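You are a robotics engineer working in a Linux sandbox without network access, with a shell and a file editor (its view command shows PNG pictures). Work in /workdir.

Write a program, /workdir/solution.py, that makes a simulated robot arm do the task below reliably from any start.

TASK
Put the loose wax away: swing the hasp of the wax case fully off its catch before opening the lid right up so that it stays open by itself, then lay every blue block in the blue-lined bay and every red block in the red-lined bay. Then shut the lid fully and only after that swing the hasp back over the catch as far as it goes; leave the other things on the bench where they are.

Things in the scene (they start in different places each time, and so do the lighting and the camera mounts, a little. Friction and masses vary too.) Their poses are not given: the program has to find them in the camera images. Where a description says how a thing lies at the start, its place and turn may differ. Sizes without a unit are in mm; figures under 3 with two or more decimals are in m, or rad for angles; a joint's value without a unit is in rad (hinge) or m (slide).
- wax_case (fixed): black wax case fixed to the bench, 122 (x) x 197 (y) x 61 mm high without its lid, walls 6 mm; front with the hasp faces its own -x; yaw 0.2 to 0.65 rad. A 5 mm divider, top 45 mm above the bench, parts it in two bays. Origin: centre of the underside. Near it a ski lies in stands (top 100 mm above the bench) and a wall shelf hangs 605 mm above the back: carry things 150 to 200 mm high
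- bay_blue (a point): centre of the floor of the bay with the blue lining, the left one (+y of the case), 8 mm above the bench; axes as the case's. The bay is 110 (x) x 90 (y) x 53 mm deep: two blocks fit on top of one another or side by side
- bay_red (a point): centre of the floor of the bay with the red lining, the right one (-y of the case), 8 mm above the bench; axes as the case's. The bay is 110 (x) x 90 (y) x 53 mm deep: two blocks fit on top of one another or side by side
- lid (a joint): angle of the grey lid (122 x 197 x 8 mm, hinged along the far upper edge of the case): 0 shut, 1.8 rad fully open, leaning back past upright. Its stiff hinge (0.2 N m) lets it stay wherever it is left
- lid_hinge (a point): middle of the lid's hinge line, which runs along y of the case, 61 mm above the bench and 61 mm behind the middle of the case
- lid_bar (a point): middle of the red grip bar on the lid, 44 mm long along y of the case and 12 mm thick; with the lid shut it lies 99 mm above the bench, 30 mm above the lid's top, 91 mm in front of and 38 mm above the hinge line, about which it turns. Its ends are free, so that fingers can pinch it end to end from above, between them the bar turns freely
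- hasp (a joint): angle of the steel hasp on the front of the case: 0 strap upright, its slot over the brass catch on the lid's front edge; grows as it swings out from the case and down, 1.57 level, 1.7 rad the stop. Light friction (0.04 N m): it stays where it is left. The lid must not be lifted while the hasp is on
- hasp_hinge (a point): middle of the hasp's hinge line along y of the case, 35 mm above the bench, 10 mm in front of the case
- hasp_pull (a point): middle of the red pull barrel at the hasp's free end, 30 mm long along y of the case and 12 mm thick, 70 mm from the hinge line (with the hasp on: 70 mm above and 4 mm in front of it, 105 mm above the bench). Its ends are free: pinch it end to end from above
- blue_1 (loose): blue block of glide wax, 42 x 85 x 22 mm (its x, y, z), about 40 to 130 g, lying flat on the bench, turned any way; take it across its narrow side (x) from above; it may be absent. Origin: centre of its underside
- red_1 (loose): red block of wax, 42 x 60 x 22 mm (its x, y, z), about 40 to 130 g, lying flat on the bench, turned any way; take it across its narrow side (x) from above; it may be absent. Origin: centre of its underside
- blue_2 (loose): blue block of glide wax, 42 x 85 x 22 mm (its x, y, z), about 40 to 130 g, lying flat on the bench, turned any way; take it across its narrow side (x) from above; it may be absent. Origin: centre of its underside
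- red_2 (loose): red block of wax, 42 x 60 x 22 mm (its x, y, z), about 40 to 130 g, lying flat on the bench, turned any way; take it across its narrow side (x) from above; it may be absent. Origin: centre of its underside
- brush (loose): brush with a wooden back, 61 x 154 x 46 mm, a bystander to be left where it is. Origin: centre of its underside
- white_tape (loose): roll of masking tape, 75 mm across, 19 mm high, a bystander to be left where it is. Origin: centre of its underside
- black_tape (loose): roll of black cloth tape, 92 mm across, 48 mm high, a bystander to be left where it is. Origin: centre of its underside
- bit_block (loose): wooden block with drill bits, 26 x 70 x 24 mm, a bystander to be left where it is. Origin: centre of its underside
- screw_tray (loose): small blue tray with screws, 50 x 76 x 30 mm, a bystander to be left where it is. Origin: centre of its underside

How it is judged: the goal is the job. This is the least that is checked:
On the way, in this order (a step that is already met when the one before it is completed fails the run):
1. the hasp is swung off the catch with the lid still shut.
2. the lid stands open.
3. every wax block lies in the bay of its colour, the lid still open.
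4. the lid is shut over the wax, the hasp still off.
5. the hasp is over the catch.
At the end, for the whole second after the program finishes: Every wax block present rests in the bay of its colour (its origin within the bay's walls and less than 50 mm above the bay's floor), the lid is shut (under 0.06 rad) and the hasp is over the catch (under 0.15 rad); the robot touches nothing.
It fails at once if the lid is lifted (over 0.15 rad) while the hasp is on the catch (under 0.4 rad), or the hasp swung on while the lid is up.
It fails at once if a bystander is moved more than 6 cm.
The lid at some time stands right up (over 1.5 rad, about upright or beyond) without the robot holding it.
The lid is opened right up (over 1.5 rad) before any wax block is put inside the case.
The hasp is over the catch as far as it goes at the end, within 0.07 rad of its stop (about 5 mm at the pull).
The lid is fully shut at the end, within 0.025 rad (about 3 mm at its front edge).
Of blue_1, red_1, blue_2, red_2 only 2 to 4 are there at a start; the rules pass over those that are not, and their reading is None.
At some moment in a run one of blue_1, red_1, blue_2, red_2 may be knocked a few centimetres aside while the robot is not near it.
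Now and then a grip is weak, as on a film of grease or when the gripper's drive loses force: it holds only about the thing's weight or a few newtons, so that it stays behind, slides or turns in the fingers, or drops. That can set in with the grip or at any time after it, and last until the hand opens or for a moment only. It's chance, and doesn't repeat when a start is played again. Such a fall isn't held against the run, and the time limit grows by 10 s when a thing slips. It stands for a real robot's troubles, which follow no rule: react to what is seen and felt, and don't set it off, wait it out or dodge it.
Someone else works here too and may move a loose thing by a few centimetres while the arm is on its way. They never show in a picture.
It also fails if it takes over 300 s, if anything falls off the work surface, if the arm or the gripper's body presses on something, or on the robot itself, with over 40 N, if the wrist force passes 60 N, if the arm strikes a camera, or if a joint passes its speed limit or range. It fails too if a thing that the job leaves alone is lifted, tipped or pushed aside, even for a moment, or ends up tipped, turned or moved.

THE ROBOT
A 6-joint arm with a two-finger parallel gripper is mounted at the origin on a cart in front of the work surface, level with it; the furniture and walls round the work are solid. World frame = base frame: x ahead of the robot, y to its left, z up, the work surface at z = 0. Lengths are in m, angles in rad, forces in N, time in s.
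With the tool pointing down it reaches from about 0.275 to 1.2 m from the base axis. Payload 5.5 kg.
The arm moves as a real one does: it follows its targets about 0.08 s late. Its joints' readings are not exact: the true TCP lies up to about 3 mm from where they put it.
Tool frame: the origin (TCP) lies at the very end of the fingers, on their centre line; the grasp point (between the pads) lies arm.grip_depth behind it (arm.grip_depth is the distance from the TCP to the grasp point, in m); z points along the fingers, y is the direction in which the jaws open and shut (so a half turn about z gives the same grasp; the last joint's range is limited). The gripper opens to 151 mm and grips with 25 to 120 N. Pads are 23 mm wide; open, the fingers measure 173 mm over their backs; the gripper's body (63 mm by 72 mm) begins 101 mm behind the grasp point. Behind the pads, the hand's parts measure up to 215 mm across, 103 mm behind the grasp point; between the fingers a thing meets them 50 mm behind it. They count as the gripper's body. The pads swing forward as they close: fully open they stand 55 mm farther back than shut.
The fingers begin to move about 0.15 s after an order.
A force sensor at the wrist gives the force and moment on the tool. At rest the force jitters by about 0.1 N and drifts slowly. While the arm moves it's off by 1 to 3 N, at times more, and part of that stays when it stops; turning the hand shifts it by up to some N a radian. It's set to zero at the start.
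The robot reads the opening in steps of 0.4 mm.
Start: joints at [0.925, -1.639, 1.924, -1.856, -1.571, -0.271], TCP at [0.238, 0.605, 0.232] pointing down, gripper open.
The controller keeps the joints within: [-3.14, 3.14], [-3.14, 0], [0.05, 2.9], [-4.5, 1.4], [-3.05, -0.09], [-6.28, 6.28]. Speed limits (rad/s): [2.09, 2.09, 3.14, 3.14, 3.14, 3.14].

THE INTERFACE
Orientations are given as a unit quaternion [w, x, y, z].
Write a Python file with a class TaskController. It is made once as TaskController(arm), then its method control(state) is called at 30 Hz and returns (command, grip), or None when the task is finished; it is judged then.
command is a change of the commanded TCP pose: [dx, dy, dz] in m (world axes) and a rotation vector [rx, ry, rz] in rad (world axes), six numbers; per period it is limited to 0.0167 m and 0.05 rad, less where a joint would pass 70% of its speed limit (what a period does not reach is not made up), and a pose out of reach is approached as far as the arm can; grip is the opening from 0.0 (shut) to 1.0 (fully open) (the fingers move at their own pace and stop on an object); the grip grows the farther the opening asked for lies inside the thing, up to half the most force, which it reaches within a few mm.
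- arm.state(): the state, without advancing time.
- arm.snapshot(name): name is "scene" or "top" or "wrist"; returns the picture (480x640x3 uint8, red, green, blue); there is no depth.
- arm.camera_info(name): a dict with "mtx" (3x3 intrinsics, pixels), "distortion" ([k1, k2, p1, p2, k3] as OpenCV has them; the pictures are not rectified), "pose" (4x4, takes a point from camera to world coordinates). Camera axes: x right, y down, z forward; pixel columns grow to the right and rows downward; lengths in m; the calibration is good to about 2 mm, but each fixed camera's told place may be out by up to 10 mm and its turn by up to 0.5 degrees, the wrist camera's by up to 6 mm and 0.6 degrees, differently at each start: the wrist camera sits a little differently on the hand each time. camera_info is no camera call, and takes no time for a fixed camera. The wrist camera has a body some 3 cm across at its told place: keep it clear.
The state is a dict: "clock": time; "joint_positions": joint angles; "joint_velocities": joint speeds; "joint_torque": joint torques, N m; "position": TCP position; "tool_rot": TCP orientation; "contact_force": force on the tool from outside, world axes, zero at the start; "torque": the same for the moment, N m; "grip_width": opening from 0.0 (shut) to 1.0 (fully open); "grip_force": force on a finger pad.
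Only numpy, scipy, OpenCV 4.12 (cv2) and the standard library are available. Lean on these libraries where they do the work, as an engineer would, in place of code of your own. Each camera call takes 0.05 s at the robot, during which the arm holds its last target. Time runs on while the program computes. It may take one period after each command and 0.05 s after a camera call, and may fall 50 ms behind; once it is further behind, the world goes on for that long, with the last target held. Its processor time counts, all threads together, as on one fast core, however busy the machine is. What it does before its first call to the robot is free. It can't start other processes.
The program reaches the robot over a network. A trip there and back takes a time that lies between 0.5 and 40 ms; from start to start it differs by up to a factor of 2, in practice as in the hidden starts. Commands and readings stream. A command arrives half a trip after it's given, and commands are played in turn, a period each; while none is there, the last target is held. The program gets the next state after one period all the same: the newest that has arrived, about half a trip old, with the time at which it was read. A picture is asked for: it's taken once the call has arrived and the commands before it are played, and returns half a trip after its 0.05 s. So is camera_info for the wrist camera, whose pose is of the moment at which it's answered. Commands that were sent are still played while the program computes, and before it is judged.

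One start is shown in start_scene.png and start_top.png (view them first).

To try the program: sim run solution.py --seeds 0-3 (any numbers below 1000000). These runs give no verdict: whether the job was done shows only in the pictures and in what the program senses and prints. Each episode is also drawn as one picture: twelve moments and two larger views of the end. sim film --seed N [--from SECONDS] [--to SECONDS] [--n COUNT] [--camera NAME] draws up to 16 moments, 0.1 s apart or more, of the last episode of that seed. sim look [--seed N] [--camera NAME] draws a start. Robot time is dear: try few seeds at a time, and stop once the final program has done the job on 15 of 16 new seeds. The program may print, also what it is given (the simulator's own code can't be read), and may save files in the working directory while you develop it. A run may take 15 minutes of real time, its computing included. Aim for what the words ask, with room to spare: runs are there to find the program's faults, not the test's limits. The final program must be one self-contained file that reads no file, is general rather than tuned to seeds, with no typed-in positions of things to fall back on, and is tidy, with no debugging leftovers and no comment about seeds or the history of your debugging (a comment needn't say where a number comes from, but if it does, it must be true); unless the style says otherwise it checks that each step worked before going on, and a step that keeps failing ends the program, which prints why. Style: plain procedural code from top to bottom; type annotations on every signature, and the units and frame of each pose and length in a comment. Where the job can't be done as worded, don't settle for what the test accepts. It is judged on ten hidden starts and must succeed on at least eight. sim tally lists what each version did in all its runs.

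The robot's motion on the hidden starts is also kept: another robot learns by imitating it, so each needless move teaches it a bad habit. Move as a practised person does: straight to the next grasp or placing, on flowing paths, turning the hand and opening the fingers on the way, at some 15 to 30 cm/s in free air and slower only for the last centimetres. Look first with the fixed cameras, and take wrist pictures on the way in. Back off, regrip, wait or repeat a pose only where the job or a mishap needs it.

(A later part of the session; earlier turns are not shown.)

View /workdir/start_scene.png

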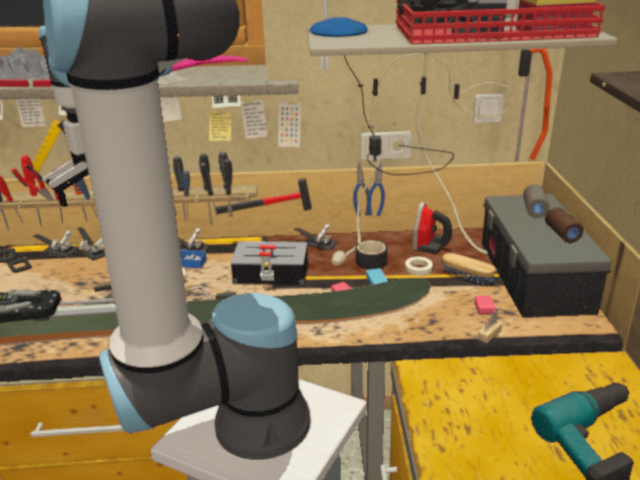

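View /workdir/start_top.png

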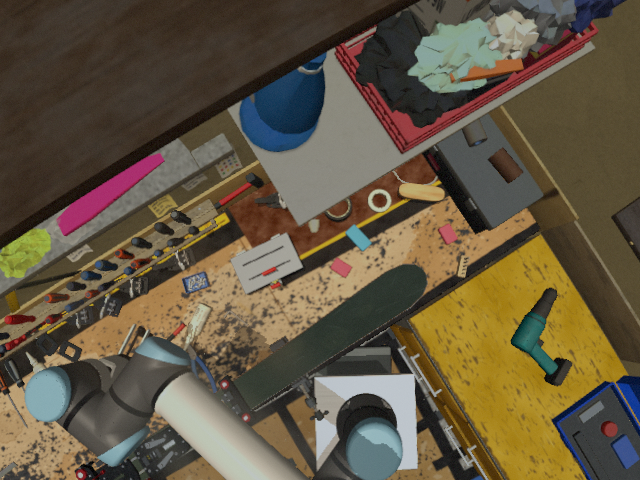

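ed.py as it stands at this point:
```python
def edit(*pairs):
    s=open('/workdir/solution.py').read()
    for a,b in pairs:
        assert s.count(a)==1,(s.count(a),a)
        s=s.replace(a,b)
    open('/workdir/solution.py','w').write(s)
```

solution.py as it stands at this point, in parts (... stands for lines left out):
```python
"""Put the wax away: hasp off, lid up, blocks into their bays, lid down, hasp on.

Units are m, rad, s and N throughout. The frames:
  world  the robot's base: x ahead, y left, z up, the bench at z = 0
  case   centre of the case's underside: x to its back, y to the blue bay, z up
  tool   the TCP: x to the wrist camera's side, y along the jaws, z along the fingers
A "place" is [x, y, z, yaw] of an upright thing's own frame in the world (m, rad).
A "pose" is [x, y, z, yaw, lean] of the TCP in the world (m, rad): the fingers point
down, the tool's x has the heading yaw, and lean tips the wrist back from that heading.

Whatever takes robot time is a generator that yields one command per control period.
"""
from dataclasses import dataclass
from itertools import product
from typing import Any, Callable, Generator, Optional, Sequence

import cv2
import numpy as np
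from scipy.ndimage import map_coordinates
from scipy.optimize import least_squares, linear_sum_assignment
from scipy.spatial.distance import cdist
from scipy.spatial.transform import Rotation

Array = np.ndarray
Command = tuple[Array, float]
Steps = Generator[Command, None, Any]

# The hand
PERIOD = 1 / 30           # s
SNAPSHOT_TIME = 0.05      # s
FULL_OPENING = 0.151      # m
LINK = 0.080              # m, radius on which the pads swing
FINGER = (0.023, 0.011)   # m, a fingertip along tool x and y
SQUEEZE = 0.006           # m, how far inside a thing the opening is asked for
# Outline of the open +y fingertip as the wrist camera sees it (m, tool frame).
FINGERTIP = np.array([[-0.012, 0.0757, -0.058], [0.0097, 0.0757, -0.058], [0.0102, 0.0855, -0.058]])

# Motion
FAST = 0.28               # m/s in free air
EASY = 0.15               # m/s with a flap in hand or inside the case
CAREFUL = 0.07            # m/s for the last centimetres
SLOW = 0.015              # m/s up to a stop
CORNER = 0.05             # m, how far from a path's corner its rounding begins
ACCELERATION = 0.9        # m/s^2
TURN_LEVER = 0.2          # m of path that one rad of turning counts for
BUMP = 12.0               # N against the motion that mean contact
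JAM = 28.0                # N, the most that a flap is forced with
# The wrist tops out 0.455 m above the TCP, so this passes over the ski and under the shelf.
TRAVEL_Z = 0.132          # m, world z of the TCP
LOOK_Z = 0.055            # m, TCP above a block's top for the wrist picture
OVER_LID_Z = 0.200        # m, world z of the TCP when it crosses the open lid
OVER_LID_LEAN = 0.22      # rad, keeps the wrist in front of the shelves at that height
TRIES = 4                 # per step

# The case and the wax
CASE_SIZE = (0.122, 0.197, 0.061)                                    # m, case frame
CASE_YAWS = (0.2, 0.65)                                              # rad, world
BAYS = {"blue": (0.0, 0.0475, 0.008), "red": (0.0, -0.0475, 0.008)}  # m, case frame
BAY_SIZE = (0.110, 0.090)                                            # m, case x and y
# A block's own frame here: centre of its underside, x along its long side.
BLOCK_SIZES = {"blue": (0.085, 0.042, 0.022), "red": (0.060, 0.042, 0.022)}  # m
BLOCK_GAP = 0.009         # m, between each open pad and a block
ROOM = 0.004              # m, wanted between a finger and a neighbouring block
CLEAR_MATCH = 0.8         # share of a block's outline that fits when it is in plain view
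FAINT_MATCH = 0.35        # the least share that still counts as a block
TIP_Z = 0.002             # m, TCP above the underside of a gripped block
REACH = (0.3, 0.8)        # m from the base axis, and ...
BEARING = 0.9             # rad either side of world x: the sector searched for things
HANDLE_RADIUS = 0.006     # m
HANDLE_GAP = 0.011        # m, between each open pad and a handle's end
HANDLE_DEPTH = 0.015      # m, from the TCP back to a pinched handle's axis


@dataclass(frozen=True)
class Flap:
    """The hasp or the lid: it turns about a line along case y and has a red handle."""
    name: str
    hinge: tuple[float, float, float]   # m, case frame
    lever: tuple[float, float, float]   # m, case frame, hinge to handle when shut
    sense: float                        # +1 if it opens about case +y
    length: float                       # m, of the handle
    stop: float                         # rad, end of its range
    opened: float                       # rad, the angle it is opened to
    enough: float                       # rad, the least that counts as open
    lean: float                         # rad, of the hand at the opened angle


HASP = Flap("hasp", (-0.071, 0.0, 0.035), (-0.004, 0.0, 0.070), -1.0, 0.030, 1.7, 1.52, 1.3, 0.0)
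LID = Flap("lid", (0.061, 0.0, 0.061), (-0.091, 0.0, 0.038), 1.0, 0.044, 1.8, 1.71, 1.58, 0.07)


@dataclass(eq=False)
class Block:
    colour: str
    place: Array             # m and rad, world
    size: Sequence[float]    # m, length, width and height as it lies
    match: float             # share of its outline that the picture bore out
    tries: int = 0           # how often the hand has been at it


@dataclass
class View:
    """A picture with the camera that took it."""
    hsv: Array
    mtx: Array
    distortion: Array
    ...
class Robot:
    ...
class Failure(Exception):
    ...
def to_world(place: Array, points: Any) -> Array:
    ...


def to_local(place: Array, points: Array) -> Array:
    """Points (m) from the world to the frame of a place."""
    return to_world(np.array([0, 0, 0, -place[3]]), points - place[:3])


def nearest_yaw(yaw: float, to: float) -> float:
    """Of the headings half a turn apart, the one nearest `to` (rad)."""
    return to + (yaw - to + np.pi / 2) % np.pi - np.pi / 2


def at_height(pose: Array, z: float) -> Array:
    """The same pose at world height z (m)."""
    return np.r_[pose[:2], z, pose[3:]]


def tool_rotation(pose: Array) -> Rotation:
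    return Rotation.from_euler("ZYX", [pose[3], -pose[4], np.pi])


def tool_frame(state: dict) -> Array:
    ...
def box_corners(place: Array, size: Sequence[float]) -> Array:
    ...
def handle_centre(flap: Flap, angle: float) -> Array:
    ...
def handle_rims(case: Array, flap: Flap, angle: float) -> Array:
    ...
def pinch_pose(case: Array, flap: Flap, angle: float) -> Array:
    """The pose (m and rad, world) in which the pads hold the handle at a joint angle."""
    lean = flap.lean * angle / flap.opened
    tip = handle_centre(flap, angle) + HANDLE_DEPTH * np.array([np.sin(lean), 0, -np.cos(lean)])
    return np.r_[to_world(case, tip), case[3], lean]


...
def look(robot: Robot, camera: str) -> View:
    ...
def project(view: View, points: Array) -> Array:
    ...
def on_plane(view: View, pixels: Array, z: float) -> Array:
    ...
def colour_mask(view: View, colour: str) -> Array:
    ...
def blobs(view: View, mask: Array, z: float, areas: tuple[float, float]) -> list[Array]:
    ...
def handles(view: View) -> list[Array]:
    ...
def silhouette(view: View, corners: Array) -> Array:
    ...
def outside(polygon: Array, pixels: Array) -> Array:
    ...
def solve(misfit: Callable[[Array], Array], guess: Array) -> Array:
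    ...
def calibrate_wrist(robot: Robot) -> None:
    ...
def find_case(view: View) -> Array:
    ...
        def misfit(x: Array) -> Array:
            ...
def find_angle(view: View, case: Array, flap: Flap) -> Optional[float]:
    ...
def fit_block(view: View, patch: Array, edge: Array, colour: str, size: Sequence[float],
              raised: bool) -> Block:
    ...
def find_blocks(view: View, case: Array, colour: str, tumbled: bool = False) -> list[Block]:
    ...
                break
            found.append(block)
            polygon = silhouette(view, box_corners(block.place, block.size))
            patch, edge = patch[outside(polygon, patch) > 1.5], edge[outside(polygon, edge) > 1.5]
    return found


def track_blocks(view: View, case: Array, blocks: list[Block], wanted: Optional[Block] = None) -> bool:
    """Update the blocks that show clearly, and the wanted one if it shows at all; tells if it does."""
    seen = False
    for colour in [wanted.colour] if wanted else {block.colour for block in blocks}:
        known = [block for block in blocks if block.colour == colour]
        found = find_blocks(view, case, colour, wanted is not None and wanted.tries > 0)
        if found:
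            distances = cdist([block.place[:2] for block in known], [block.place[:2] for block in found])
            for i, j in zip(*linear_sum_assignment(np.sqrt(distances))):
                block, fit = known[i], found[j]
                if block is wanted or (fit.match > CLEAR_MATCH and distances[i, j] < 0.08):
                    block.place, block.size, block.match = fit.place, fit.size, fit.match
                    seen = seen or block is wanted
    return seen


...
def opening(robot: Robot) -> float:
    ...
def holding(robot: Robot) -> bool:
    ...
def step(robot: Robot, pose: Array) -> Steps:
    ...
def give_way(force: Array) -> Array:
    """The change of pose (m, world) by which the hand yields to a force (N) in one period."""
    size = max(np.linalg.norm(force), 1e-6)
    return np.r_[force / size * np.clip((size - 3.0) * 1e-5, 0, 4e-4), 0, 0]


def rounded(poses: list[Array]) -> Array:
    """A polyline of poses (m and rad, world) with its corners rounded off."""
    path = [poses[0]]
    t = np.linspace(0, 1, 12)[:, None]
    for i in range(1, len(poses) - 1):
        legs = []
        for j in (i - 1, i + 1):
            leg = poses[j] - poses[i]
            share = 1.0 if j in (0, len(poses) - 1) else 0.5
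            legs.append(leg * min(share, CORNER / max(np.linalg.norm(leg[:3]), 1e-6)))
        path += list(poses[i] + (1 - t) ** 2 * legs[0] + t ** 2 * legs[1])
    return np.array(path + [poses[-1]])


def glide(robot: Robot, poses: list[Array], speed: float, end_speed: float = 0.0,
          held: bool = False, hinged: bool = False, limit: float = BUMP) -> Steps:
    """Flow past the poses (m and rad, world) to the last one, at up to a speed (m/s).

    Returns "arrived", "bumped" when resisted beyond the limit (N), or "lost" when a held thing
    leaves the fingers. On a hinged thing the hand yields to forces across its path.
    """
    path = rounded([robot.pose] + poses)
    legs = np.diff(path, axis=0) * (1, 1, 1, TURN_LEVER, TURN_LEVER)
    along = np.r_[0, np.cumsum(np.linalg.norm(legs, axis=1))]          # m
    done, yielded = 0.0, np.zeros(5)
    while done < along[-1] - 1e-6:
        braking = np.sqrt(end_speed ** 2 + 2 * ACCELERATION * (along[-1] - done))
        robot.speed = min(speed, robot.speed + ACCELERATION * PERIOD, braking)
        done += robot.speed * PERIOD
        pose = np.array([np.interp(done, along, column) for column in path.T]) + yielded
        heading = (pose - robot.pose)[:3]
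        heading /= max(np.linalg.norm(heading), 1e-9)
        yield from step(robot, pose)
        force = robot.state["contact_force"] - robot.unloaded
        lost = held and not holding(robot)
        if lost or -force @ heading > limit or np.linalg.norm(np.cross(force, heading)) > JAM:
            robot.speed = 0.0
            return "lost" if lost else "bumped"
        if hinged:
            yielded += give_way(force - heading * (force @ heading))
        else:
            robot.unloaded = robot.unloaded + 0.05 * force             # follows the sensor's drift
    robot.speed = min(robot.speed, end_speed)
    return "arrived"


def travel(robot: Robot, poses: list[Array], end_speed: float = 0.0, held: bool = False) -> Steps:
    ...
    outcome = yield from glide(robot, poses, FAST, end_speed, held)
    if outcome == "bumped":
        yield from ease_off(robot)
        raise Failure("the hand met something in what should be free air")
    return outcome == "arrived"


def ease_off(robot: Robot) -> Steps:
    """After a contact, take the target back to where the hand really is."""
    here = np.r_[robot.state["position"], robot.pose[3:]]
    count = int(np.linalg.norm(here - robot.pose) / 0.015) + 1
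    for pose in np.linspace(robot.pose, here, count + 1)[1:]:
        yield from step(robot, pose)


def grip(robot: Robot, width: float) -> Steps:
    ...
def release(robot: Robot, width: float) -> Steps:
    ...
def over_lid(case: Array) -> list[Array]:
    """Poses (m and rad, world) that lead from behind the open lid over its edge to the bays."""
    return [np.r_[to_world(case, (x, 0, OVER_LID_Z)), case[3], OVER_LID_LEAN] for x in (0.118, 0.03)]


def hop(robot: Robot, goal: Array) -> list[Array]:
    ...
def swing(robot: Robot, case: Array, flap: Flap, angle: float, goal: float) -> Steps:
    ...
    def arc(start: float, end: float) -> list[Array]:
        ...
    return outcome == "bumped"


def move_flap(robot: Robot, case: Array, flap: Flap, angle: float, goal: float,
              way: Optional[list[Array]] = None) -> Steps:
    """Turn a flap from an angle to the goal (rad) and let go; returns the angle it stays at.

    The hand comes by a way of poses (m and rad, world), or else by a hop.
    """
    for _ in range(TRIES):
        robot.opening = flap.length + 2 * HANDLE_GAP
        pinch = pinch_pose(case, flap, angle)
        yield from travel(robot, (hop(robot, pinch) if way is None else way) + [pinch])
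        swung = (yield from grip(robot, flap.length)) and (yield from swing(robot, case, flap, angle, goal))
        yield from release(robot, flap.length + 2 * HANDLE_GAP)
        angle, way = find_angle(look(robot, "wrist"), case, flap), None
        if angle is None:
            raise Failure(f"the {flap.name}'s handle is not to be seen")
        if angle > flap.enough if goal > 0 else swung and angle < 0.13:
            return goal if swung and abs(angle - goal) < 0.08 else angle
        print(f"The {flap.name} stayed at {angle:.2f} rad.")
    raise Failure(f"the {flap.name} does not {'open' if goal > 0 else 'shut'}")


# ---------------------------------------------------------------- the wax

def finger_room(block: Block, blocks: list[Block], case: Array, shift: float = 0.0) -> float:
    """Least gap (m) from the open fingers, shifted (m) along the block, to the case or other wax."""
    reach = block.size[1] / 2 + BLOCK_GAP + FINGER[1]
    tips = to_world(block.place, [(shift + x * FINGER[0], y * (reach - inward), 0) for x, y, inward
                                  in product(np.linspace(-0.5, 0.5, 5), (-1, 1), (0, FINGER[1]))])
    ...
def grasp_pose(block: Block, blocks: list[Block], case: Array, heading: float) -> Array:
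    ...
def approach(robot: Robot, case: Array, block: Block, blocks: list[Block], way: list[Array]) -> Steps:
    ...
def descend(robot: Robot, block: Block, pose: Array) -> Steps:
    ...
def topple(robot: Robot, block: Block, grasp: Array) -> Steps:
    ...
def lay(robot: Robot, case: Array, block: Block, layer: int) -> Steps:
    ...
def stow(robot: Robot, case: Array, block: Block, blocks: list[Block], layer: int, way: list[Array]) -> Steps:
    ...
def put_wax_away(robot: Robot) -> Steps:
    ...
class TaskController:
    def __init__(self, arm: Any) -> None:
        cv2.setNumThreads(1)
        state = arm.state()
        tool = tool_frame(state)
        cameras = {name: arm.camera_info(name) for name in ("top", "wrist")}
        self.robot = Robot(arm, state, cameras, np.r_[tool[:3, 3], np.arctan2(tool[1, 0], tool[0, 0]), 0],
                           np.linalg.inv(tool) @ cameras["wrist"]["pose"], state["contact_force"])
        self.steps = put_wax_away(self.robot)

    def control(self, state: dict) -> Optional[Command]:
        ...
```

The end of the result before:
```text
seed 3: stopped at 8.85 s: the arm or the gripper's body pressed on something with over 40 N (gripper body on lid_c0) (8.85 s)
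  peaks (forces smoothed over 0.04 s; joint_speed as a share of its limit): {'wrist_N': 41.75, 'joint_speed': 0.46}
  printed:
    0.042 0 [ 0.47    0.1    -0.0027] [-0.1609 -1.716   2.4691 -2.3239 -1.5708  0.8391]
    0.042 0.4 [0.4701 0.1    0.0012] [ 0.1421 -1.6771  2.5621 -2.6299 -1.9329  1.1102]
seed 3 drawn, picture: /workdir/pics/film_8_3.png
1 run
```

```bash
cd /workdir; cp solution.py d/v1.py; python3 - <<'E'
from ed import edit
s=open('solution.py').read()
a=s.index('# ---------------------------------------------------------------- the wax');b=s.index('class TaskController')
s=s[:a]+'''# ---------------------------------------------------------------- planning a grasp

def hand_points(width: float) -> Array:
    """Points (m, tool frame) on the outside of the hand when it is open to a width (m)."""
    pad, tip = width / 2, -pad_retreat(width)
    sections = [(0.0115, pad, tip), (0.0115, pad + 0.011, tip), (0.0115, pad + 0.011, tip - 0.015),
                (0.0115, pad + 0.012, tip - 0.030), (0.013, pad + 0.022, tip - 0.043),
                (0.020, pad + 0.032, tip - 0.058), (0.020, pad, tip - 0.058),
                (0.020, pad + 0.032, tip - 0.075), (0.020, pad / 2 + 0.040, tip - 0.100),
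                (0.036, 0.048, -0.119), (0.036, 0, -0.119), (0.036, 0.040, -0.160), (0.036, 0.036, -0.2)]
    return np.vstack([np.multiply(sections, (x, y, 1)) for x, y in product((-1, 1), repeat=2)])


def clearance(bench: Bench, block: Block, poses: Array, points: Array) -> Array:
    """For each pose (m and rad, world), the gap (m) from points (m, tool frame) to all but the block."""
    world = (points @ tool_rotation(poses).as_matrix().transpose(0, 2, 1) + poses[:, None, :3]).reshape(-1, 3)
    pixels = project(bench.top, world * (1, 1, 0))
    gaps = np.maximum(map_coordinates(bench.room, pixels.T[::-1], order=1), world[:, 2] - BULKY_HEIGHT)
    boxes = [(other.place, other.size) for other in bench.blocks if other is not block]
    if np.any(np.abs(to_local(bench.case, block.place[:3]))[:2] > np.divide(CASE_SIZE[:2], 2)):
        boxes.append((bench.case, CASE_SIZE))
    boxes.append((np.r_[to_world(bench.case, OPEN_LID[0]), bench.case[3]], OPEN_LID[1]))
    for place, size in boxes:
        gaps = np.minimum(gaps, (np.abs(to_local(place, world)) - np.multiply(size, (0.5, 0.5, 1))).max(1))
    return gaps.reshape(len(poses), -1).min(1)


def grasp_options(block: Block, end_to_end: bool) -> tuple[Array, Array]:
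    """Poses (m and rad, world) on a block that keep the shoulder off the vice, and their costs."""
    width = block.size[0 if end_to_end else 1]
    shifts = (0, -0.007, 0.007) if end_to_end else (0, -0.009, 0.009, -0.018, 0.018)   # m, along tool x
    flip, skew, roll, spare, shift = np.array(list(product(
        (0, np.pi), np.linspace(-MOST_SKEW, MOST_SKEW, 5), np.linspace(-MOST_ROLL, MOST_ROLL, 5),
        (0, -0.2, 0.2), shifts))).T
    yaw = block.place[3] + end_to_end * np.pi / 2 + flip + skew
    yaw = (yaw - BASE_LIMIT + np.pi) % (2 * np.pi) + BASE_LIMIT - np.pi
    centre = block.place[:3] + shift[:, None] * np.c_[np.cos(yaw), np.sin(yaw), 0 * yaw]
    beyond = PAD_CENTRE + pad_retreat(width)                           # m, from the centre on to the TCP

    # The least lean that brings the wrist within reach, and some to either side of it.
    lacking = (WRIST_OFFSET - centre @ LEFTWARD) / (WRIST_BEHIND - beyond)
    lacking += np.sin(roll) * np.cos(yaw - BASE_LIMIT)
    gain = np.cos(roll) * np.sin(BASE_LIMIT - yaw)
    lean = np.arcsin(np.clip(np.maximum(lacking, 0) / gain, -1, 1)) + spare
    fit = (gain * np.sin(lean) > lacking - 1e-6) & (lean >= -MOST_TIP) & (lean <= MOST_LEAN)

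    poses = np.c_[centre, yaw, lean, roll]
    axes = tool_rotation(poses).as_matrix()
    poses[:, :2] += beyond * axes[:, :2, 2]
    poses[:, 2] += TIP_Z + np.abs(axes[:, 2]) @ (0.0105, width / 2 + 0.011, -pad_retreat(width))
    tipped = np.abs(lean - np.clip(lean, 0, BAY_LEAN))
    costs = (np.abs(lean) + 2.5 * np.abs(roll) + 2 * np.abs(skew) + 30 * np.abs(shift)
             + np.where(end_to_end | (tipped > MOST_TIP), 1.6, tipped))
    return poses[fit], costs[fit]


def plan_grasp(bench: Bench, block: Block, heading: float) -> Grasp:
    """The most upright and central grasp that has room, for a hand now at a heading (rad, world)."""
    plans = []
    for end_to_end in (False, True) if block.size == BLOCK_SIZES[block.colour] else (False,):
        poses, costs = grasp_options(block, end_to_end)
        costs += 0.15 * (np.abs(poses[:, 3] - heading) + np.abs(poses[:, 3] - bench.case[3]))
        hopeful = costs < min((plan[0] for plan in plans), default=np.inf)
        if hopeful.any():
            width = block.size[0 if end_to_end else 1]
            room = clearance(bench, block, poses[hopeful], hand_points(width + 2 * BLOCK_GAP))
            costs = costs[hopeful] + 200 * np.maximum(ROOM - room, 0)
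            pose = poses[hopeful][costs.argmin()]
            skew = abs(np.sin(2 * (pose[3] - block.place[3]))) / 2
            direct = not end_to_end and pose[4] <= BAY_LEAN + MOST_TIP
            plans.append((costs.min(), Grasp(pose, width, width + 2 * BLOCK_GAP + 0.025 * skew,
                                             direct, room[costs.argmin()] > 0)))
    if not plans:
        raise Failure(f"a {block.colour} block lies where the arm cannot go without touching the ski vice")
    return min(plans, key=lambda plan: plan[0])[1]


def next_block(bench: Bench) -> Block:
    """The block nearest the case whose neighbours leave room for the fingers."""
    blocks = sorted(bench.blocks, key=lambda block: np.linalg.norm((block.place - bench.case)[:2]))
    return next((block for block in blocks if plan_grasp(bench, block, bench.case[3]).roomy), blocks[0])


def bay_pose(case: Array, block: Block, held_at: Array, layer: int) -> Array:
    """The pose that sets a block, gripped at a pose, on so many in its bay (m and rad, world)."""
    lean = np.clip(held_at[4], 0, BAY_LEAN)
    tipped = abs(held_at[4] - lean)
    length, _, height = block.size
    in_hand = tool_rotation(held_at).inv().apply(block.place[:3] + (0, 0, height / 2) - held_at[:3])
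    centre = np.add(BAYS[block.colour], (0, 0, (layer + 0.5) * height + length / 2 * np.sin(tipped)))
    pose = np.r_[to_world(case, centre), case[3], lean, 0]
    return moved(pose, -in_hand * (1, 0, 1))


def halfway_pose(bench: Bench, block: Block, grasp: Grasp) -> Array:
    """A pose (m and rad, world) that sets a block down on the way, where an upright hand can take it."""
    spots = to_world(bench.case, list(product(np.arange(-0.2, -0.03, 0.01), np.arange(-0.3, -0.17, 0.02), [0])))
    poses = np.tile(np.r_[grasp.pose[:3] - block.place[:3], bench.case[3] - np.pi / 2, grasp.pose[4:]],
                    (len(spots), 1))
    poses[:, :2] = spots[:, :2]
    load = box_corners(block.place, block.size) - grasp.pose[:3]
    points = np.vstack([hand_points(grasp.opening), tool_rotation(grasp.pose).inv().apply(load)])
    crowding = np.maximum(3 * ROOM - clearance(bench, block, poses, points), 0)
    crowding += np.maximum(WRIST_OFFSET + 0.02 - spots @ LEFTWARD, 0)
    front = to_world(bench.case, handle_centre(HASP, HASP.opened))
    return poses[np.argmin(np.linalg.norm(spots - front, axis=1) + 20 * crowding)]


# ---------------------------------------------------------------- the wax

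def approach(robot: Robot, bench: Bench, block: Block, way: list[Array]) -> Steps:
    """Come to a block by a way of poses (m and rad, world) and look at it; returns the grasp."""
    grasp = plan_grasp(bench, block, robot.pose[3])
    for _ in range(TRIES):
        above = drawn_back(grasp.pose, min(block.place[2] + block.size[2] + LOOK_Z, TRAVEL_Z))
        if np.linalg.norm((above - robot.pose)[:2]) > 0.1 or abs(above[3] - robot.pose[3]) > 2:
            way = (way or [at_height(robot.pose, TRAVEL_Z)]) + [drawn_back(above, TRAVEL_Z)]
        else:
            way = way or [at_height(robot.pose, max(robot.pose[2], above[2]))]
        robot.opening = grasp.opening if robot.pose[2] > CASE_SIZE[2] else robot.opening
        yield from travel(robot, way + [above], CAREFUL, open_to=grasp.opening)
        if not track_blocks(look(robot, "wrist"), bench, block):
            raise Failure(f"the wrist camera does not see the {block.colour} block")
        grasp, way = plan_grasp(bench, block, robot.pose[3]), []
        if abs(grasp.pose[3] - robot.pose[3]) < 0.7:
            break
    return grasp


def descend(robot: Robot, block: Block, pose: Array) -> Steps:
    """Line up while above a block and slide the fingers round it to a pose (m and rad, world)."""
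    top = block.place[2] + block.size[2] + 0.01
    way = [drawn_back(pose, (robot.pose[2] + top) / 2), drawn_back(pose, top)]
    if ((yield from glide(robot, way, EASY, CAREFUL)) == "arrived"
            and (yield from glide(robot, [pose], CAREFUL)) == "arrived"):
        return True
    yield from ease_off(robot)
    return robot.pose[2] < pose[2] + 0.006


def topple(robot: Robot, block: Block, grasp: Grasp) -> Steps:
    """Tip over a block that has landed on a narrow face, with one pad of the wide open hand."""
    robot.opening = 0.1
    side = np.sign(tool_rotation(grasp.pose).apply((0, 1, 0)) @ LEFTWARD)
    high = at_height(grasp.pose, grasp.pose[2] + block.size[2] - 0.028)
    if (yield from descend(robot, block, moved(high, (0, side * 0.03, 0)))):
        yield from glide(robot, [moved(high, (0, side * 0.062, 0))], CAREFUL)


def carry(robot: Robot, pose: Array, rim: float) -> Steps:
    """Take the gripped block to a pose (m and rad, world), straight down past a rim's height (m).

    Returns whether it got there.
    """
    entry = at_height(pose, max(rim + 0.02, pose[2] + 0.03))
    way = [at_height(robot.pose, TRAVEL_Z), at_height(pose, TRAVEL_Z), entry]
    outcome = yield from glide(robot, way, FAST, EASY, held=True)
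    if outcome == "arrived":
        outcome = yield from glide(robot, [at_height(pose, pose[2] + 0.012)], EASY, CAREFUL, held=True)
    if outcome == "arrived":
        outcome = yield from glide(robot, [pose], CAREFUL, held=True)
    if outcome == "bumped":
        yield from ease_off(robot)
    return outcome != "lost" and np.linalg.norm((robot.pose - pose)[:3]) < 0.012


def stow(robot: Robot, bench: Bench, block: Block, layer: int, way: list[Array]) -> Steps:
    """Put a block on so many in its bay, setting out by a way of poses (m and rad, world)."""
    for _ in range(TRIES + 2):
        grasp = yield from approach(robot, bench, block, way)
        robot.opening, set_down, way = grasp.opening, False, []
        if block.size != BLOCK_SIZES[block.colour]:
            yield from topple(robot, block, grasp)
        elif (yield from descend(robot, block, grasp.pose)):
            if (yield from grip(robot, grasp.width)):
                if grasp.direct:
                    set_down = yield from carry(robot, bay_pose(bench.case, block, robot.pose, layer), CASE_SIZE[2])
                else:
                    set_down = yield from carry(robot, halfway_pose(bench, block, grasp), 0)
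            yield from release(robot, grasp.width + 0.008 if set_down and grasp.direct else grasp.opening)

        # See where the block is now.
        block.place, block.handled = robot.pose[:4].copy(), True
        if not set_down:
            yield from travel(robot, [at_height(robot.pose, max(robot.pose[2], CASE_SIZE[2] + 0.02))])
        if not track_blocks(look(robot, "wrist"), bench, block):
            if np.linalg.norm((to_local(bench.case, robot.pose[:3]) - BAYS[block.colour])[:2]) < 0.07:
                return
            if not track_blocks(look(robot, "top"), bench, block):
                raise Failure(f"a {block.colour} block slipped and is not to be seen")
        if grasp.direct or not set_down:
            print(f"A {block.colour} block did not get to its bay; taking it again.")
    raise Failure(f"a {block.colour} block does not get into its bay")


# ---------------------------------------------------------------- the job

def put_wax_away(robot: Robot) -> Steps:
    # Look over the bench.
    top = look(robot, "top")
    rough = find_case(top)
    calibrate_wrist(robot)

    # Come down to the hasp and measure the case closely, which also corrects the top camera.
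    pinch = pinch_pose(rough, HASP, 0)
    robot.opening = HASP.length + 2 * HANDLE_GAP
    yield from travel(robot, [at_height(pinch, pinch[2] + 0.08), at_height(pinch, pinch[2] + 0.045)], CAREFUL)
    case = find_case(look(robot, "wrist"))
    top.frame[:3, 3] += (case - rough)[:3]
    robot.cameras["top"]["pose"] = top.frame
    pinch = pinch_pose(case, HASP, 0)

    # Open the case.
    hasp = yield from move_flap(robot, case, HASP, 0, HASP.opened, [at_height(pinch, pinch[2] + 0.035)])
    lid = yield from move_flap(robot, case, LID, 0, LID.opened)

    # Stow the wax.
    blocks = [block for colour in BAYS for block in find_blocks(top, case, colour)]
    if not blocks:
        raise Failure("no wax is to be seen")
    bench = Bench(case, blocks, top, find_room(top, case))
    way = over_lid(case) + [np.r_[to_world(case, (-0.02, -0.04, TRAVEL_Z)), case[3], 0, 0]]
    layers = dict.fromkeys(BAYS, 0)
    while blocks:
        track_blocks(look(robot, "top"), bench)
        block = next_block(bench)
        yield from stow(robot, bench, block, layers[block.colour], way)
        blocks.remove(block)
        layers[block.colour] += 1
        way = [at_height(robot.pose, TRAVEL_Z)]

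    # Shut the case and lift the hand clear.
    yield from move_flap(robot, case, LID, lid, 0, way + over_lid(case)[::-1])
    yield from move_flap(robot, case, HASP, hasp, 0)
    yield from travel(robot, [at_height(robot.pose, TRAVEL_Z + 0.01)])


'''+s[b:]
a=s.index('def glide(');b=s.index('def ease_off')
s=s[:a]+'''def off_the_vice(path: Array) -> Array:
    """The poses (m and rad, world), tilted where they would turn the base past its limit."""
    path = path.copy()
    for _ in range(4):
        tilt = np.maximum(WRIST_OFFSET - wrist_centre(path) @ LEFTWARD, 0) / WRIST_BEHIND
        path[:, 4] += tilt * np.sin(BASE_LIMIT - path[:, 3])
        path[:, 5] -= tilt * np.cos(BASE_LIMIT - path[:, 3])
    return path


def path_lengths(path: Array) -> Array:
    """Length (m) up to each pose (m and rad, world), by the TCP, the wrist or the turn, whichever is most."""
    rotations = tool_rotation(path)
    legs = [np.linalg.norm(np.diff(path[:, :3], axis=0), axis=1),
            np.linalg.norm(np.diff(wrist_centre(path), axis=0), axis=1) * 0.8,
            (rotations[1:] * rotations[:-1].inv()).magnitude() * TURN_LEVER]
    return np.r_[0, np.cumsum(np.max(legs, axis=0))]


def glide(robot: Robot, poses: list[Array], speed: float, end_speed: float = 0.0, *, held: bool = False,
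          hinged: bool = False, limit: float = BUMP, open_to: Optional[float] = None) -> Steps:
    """Flow past the poses (m and rad, world) to the last one, at up to a speed (m/s).

    Returns "arrived", "bumped" when resisted beyond the limit (N), or "lost" when a held thing
    leaves the fingers. On a hinged thing the hand yields to forces across its path.
    The fingers go to the width open_to (m) once they are higher than the case.
    """
    path = off_the_vice(rounded([robot.pose] + poses))
    along = path_lengths(path)
    done, end, outcome, yielded = 0.0, along[-1], "arrived", np.zeros(6)
    while done < end - 1e-6:
        braking = np.sqrt(end_speed ** 2 + 2 * ACCELERATION * (end - done))
        robot.speed = min(speed, robot.speed + ACCELERATION * PERIOD, braking)
        done = min(done + robot.speed * PERIOD, end)
        pose = np.array([np.interp(done, along, column) for column in path.T]) + yielded
        heading = (pose - robot.pose)[:3]
        heading /= max(np.linalg.norm(heading), 1e-9)
        if open_to and pose[2] > CASE_SIZE[2]:
            robot.opening = open_to
        yield from step(robot, pose)
        force = robot.state["contact_force"] - robot.unloaded
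        across = force - heading * (force @ heading)
        if -force @ heading > limit or np.linalg.norm(across) > JAM:
            robot.speed = 0.0
            return "bumped"
        if held and outcome == "arrived" and not holding(robot):
            outcome, end_speed, end = "lost", 0.0, min(end, done + robot.speed ** 2 / (2 * ACCELERATION))
        if hinged:
            yielded += give_way(across)
        else:
            robot.unloaded = robot.unloaded + 0.05 * force             # follows the sensor's drift
    robot.speed = min(robot.speed, end_speed)
    return outcome


def travel(robot: Robot, poses: list[Array], end_speed: float = 0.0, open_to: Optional[float] = None) -> Steps:
    """Glide the empty hand through free air (m and rad, world; m/s; m)."""
    if (yield from glide(robot, poses, FAST, end_speed, limit=JAM, open_to=open_to)) == "bumped":
        yield from ease_off(robot)
        raise Failure("the hand met something in what should be free air")


'''+s[b:]
open('solution.py','w').write(s)
edit(('''A "pose" is [x, y, z, yaw, lean] of the TCP in the world (m, rad): the fingers point
down, the tool's x has the heading yaw, and lean tips the wrist back from that heading.
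''','''A "pose" is [x, y, z, yaw, lean, roll] of the TCP in the world (m, rad): the fingers point
down, the tool's x has the heading yaw, lean tips the wrist back from that heading and
roll tips it to the right.

The spindle of the ski vice stands in the shoulder's way when the base turns right of
BASE_LIMIT. Blocks beyond that are therefore taken with the hand leaning out to them.
'''),
("# The hand\n","""# The arm
BASE_LIMIT = -0.315       # rad, first joint; the shoulder meets the vice at about -0.34
WRIST_BEHIND = 0.399      # m, from the TCP back along tool z to the wrist's centre
WRIST_OFFSET = 0.174      # m, from the arm's plane leftward to the wrist's centre
LEFTWARD = np.array([-np.sin(BASE_LIMIT), np.cos(BASE_LIMIT), 0])   # world, that plane's normal at the limit

# The hand
"""),
("FINGER = (0.023, 0.011)   # m, a fingertip along tool x and y\n","PAD_CENTRE = 0.008        # m, from the fingertips back to the middle of a gripped block\n"),
("TURN_LEVER = 0.2 ","TURN_LEVER = 0.21"),
("TIP_Z = 0.002             # m, TCP above the underside of a gripped block\n","""TIP_Z = 0.004             # m, lowest corner of the fingers above a gripped block's underside
MOST_LEAN = 0.92          # rad, of the hand at a block
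MOST_ROLL = 0.14          # rad, of the jaws out of level
MOST_SKEW = 0.18          # rad, of the jaws out of square with a block
BAY_LEAN = 0.45           # rad, the most with which the hand clears the case's front wall
MOST_TIP = 0.25           # rad, by which a block may be out of level when its end is set down
BULKY_HEIGHT = 0.15       # m, world z assumed for the ski and other big dark things
"""),
("CASE_YAWS =","OPEN_LID = ((0.078, 0, 0), (0.034, 0.197, 0.2))                      # m, case frame: its box's foot, size\nCASE_YAWS ="),
("ROOM = 0.004              # m, wanted between a finger and a neighbouring block","ROOM = 0.005              # m, wanted between the hand and a block's neighbours"),
("    tries: int = 0           # how often the hand has been at it\n",'''    handled: bool = False    # once the hand has been at it, it may have tumbled


@dataclass
class Grasp:
    pose: Array              # m and rad, world
    width: float             # m, of the block between the pads
    opening: float           # m, of the fingers on the way in
    direct: bool             # whether the block fits its bay so held; else it is regripped halfway
    roomy: bool              # whether the hand is clear of the block's neighbours
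'''),
("@dataclass\nclass Robot:",'''@dataclass
class Bench:
    case: Array              # its place; m and rad, world
    blocks: list[Block]      # the wax that is still loose
    top: View                # taken before the arm came over the bench
    room: Array              # m, for each pixel of top: distance to the nearest bulky thing


@dataclass
class Robot:'''),
('''def nearest_yaw(yaw: float, to: float) -> float:
    """Of the headings half a turn apart, the one nearest `to` (rad)."""
    return to + (yaw - to + np.pi / 2) % np.pi - np.pi / 2


''',''),
('''    return Rotation.from_euler("ZYX", [pose[3], -pose[4], np.pi])
''','''    """Tool to world, of one pose or of a row of them (m and rad, world)."""
    return Rotation.from_euler("ZYX", pose[..., 3:] * (1, -1, 1) + (0, 0, np.pi))


def moved(pose: Array, offset: Any) -> Array:
    """A pose (m and rad, world) shifted by an offset (m, tool frame)."""
    return np.r_[pose[:3] + tool_rotation(pose).apply(offset), pose[3:]]


def drawn_back(pose: Array, z: float) -> Array:
    """A pose (m and rad, world) drawn back along the fingers to world height z (m)."""
    return moved(pose, (0, 0, (pose[2] - z) / np.cos(pose[4:]).prod()))


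def wrist_centre(poses: Array) -> Array:
    """Where the last two joint axes meet (m, world) in each pose (m and rad, world)."""
    return poses[:, :3] - tool_rotation(poses).apply((0, 0, WRIST_BEHIND))


def pad_retreat(width: float) -> float:
    """How far (m) the fingertips stand behind the TCP when open to a width (m)."""
    return LINK - np.sqrt(LINK ** 2 - width ** 2 / 4)
'''),
("case[3], lean]\n","case[3], lean, 0]\n"),
("OVER_LID_LEAN] for","OVER_LID_LEAN, 0] for"),
("4e-4), 0, 0]","4e-4), 0, 0, 0]"),
("tool[0, 0]), 0]","tool[0, 0]), 0, 0]"),
("def track_blocks(view: View, case: Array, blocks: list[Block], wanted","def track_blocks(view: View, bench: Bench, wanted"),
("{block.colour for block in blocks}","{block.colour for block in bench.blocks}"),
("known = [block for block in blocks","known = [block for block in bench.blocks"),
("find_blocks(view, case, colour, wanted is not None and wanted.tries > 0)","find_blocks(view, bench.case, colour, wanted is not None and wanted.handled)"),
("    return np.array(path + [poses[-1]])","""    path.append(poses[-1])
    return np.vstack([poses[0]] + [np.linspace(a, b, 2 + int(np.linalg.norm(b - a) / 0.03))[1:]
                                   for a, b in zip(path, path[1:])])"""),
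("with its corners rounded off.","with its corners rounded off, in fine steps."),
("        robot.opening = grasp.opening if robot.pose[2] > CASE_SIZE[2] else robot.opening\n",""),
("""        robot.opening = flap.length + 2 * HANDLE_GAP
        pinch""","        pinch"),
("else way) + [pinch])","else way) + [pinch], open_to=wide)"),
("release(robot, flap.length + 2 * HANDLE_GAP)","release(robot, wide)"),
('''or else by a hop.
    """
''','''or else by a hop.
    """
    wide = flap.length + 2 * HANDLE_GAP
'''),
("def track_blocks(",'''def find_room(view: View, case: Array) -> Array:
    """For each pixel, the distance (m, on the bench) to the ski, the tool box and other big dark things."""
    hue, saturation, value = cv2.split(view.hsv)
    bright = np.percentile(value[value.shape[0] // 2:], 90)
    wooden = ((hue < 28) | (hue > 170)) & (saturation > 90) & (value > 0.2 * bright)
    dark = ((value < 0.6 * bright) & ~wooden).astype(np.uint8)
    around_case = box_corners(case, np.add(CASE_SIZE, 0.01))
    cv2.fillConvexPoly(dark, silhouette(view, around_case).astype(np.int32), 0)
    bulky = cv2.morphologyEx(cv2.medianBlur(dark, 5), cv2.MORPH_OPEN,
                             cv2.getStructuringElement(cv2.MORPH_ELLIPSE, (25, 25)))
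    pixels = cv2.distanceTransform(1 - bulky, cv2.DIST_L2, 5) - cv2.distanceTransform(bulky, cv2.DIST_L2, 5)
    return pixels * view.frame[2, 3] / view.mtx[0, 0] - ROOM


def track_blocks('''),
)
E
cat > off2.py <<'E'
exec(open('off.py').read().split('sh=[]')[0])
ims=[]
for k in range(24):
    a=A();a.k=k;r=TaskController(a).robot;v=look(r,'top');c=find_case(v)
    B=Bench(c,[x for col in BAYS for x in find_blocks(v,c,col)],v,find_room(v,c))
    i=cv2.imread(f'looks/top_{k}.png');i[B.room<-ROOM,0]=200;i=cv2.resize(i,None,fx=1.5,fy=1.5);out=[]
    while B.blocks:
        b=next_block(B);t=time.process_time();g=plan_grasp(B,b,c[3]);t=time.process_time()-t
        out.append('%s%s %s%s %dms'%(b.colour[0],g.pose[3:].round(2),'' if g.direct else 'TWO%d'%(g.width*1e3),'' if g.roomy else ' TIGHT',t*1e3))
        for p,col in [(g.pose,(0,255,0))]+([] if g.direct else [(halfway_pose(B,b,g),(0,0,255))]):
            w=tool_rotation(p).apply(hand_points(g.opening))+p[:3]
            for q in project(v,w[w[:,2]<.07]*(1,1,0)):cv2.circle(i,(q*1.5).astype(int),1,col,-1)
        B.blocks.remove(b)
    print(k,' | '.join(out));ims.append(i[255:525,300:765])
cv2.imwrite('d/c.png',np.vstack([np.hstack(ims[k:k+4]) for k in range(0,24,4)]))
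E
python3 off2.py
```

View /workdir/d/c.png

```text
0 r[1.34 0.   0.  ]  10ms | b[ 0.58 -0.14  0.  ]  7ms | r[-1.21  0.85 -0.14] TWO60 2ms
1 b[1.43 0.   0.  ]  8ms | r[-2.08  0.38  0.  ]  4ms
2 r[0.95 0.   0.  ]  14ms | b[0.65 0.   0.  ]  10ms | r[ 0.59 -0.2  -0.07]  6ms | b[-1.55  0.48 -0.14]  4ms
3 b[ 0.87 -0.2   0.  ]  7ms | b[-2.17  0.81 -0.07] TWO85 TIGHT 4ms
4 r[1.69 0.   0.  ]  9ms | r[-1.32  0.46  0.  ]  4ms
5 b[-0.69  0.    0.  ]  10ms | b[-2.45  0.63  0.  ]  4ms
6 b[ 1.29 -0.01  0.  ]  9ms | b[-0.85  0.21 -0.14]  4ms | r[-2.34  0.79 -0.14] TWO60 3ms
7 b[-0.7  0.   0. ]  11ms | b[-1.31  0.36  0.  ]  4ms
8 r[1.07 0.   0.  ]  14ms | r[ 0.25 -0.24 -0.07] TWO60 10ms | b[-1.79  0.36  0.  ]  5ms | b[-1.7  0.6  0. ]  5ms
9 r[-0.96  0.    0.  ]  12ms | r[ 0.29 -0.17 -0.07]  7ms | b[-0.85  0.29 -0.14]  4ms | b[-2.49  0.82 -0.14] TWO85 TIGHT 3ms
10 r[-0.31  0.    0.  ]  10ms | b[-0.54  0.   -0.07]  6ms
11 b[-1.05  0.    0.  ]  15ms | r[ 1.42 -0.1   0.  ]  8ms | b[-2.55  0.48  0.  ]  5ms | r[-1.72  0.76 -0.14] TWO42 3ms
12 r[1.69 0.   0.  ]  13ms | b[ 1.15 -0.11  0.  ]  8ms | r[-2.57  0.52  0.  ]  5ms | b[-2.61  0.66  0.14]  3ms
13 b[ 0.43 -0.12  0.  ]  8ms | b[-2.01  0.39  0.  ]  5ms | r[-2.37  0.88  0.  ] TWO60 3ms
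14 b[1.73 0.   0.  ]  13ms | r[1.16 0.   0.  ]  9ms | b[-1.03  0.32  0.  ]  5ms
15 b[1.37 0.   0.  ]  13ms | r[-0.31  0.    0.  ]  9ms | b[-0.55  0.42 -0.14]  3ms | r[-2.2   0.59  0.  ] TWO60 3ms
16 r[-1.11  0.    0.  ]  12ms | b[-0.48  0.1  -0.14]  4ms | r[-2.03  0.36  0.  ]  5ms | b[-2.29  0.76  0.  ] TWO85 3ms
17 b[ 0.26 -0.06  0.  ]  9ms | b[-1.46  0.27  0.  ]  6ms | r[-2.3  0.7  0. ]  3ms
18 r[-1.17  0.01  0.  ]  8ms | b[-2.59  0.63  0.07]  3ms
19 b[1.59 0.   0.  ]  11ms | r[-1.92  0.55 -0.14]  TIGHT 4ms
20 r[0.88 0.   0.  ]  15ms | b[-0.99  0.04  0.  ]  8ms | b[-2.23  0.35 -0.14] TWO85 4ms | r[-2.33  0.69  0.14]  2ms
21 r[0.9 0.  0. ]  13ms | b[-1.37  0.03 -0.14]  8ms | b[-2.58  0.47  0.  ]  5ms | r[-2.8   0.82  0.14] TWO60 4ms
22 b[-0.72  0.    0.  ]  15ms | r[-0.44  0.    0.  ]  10ms | b[-0.9   0.45 -0.07]  4ms | r[-2.58  0.68  0.14]  2ms
23 r[-1.03  0.    0.  ]  11ms | b[-2.28  0.34  0.  ]  4ms
```

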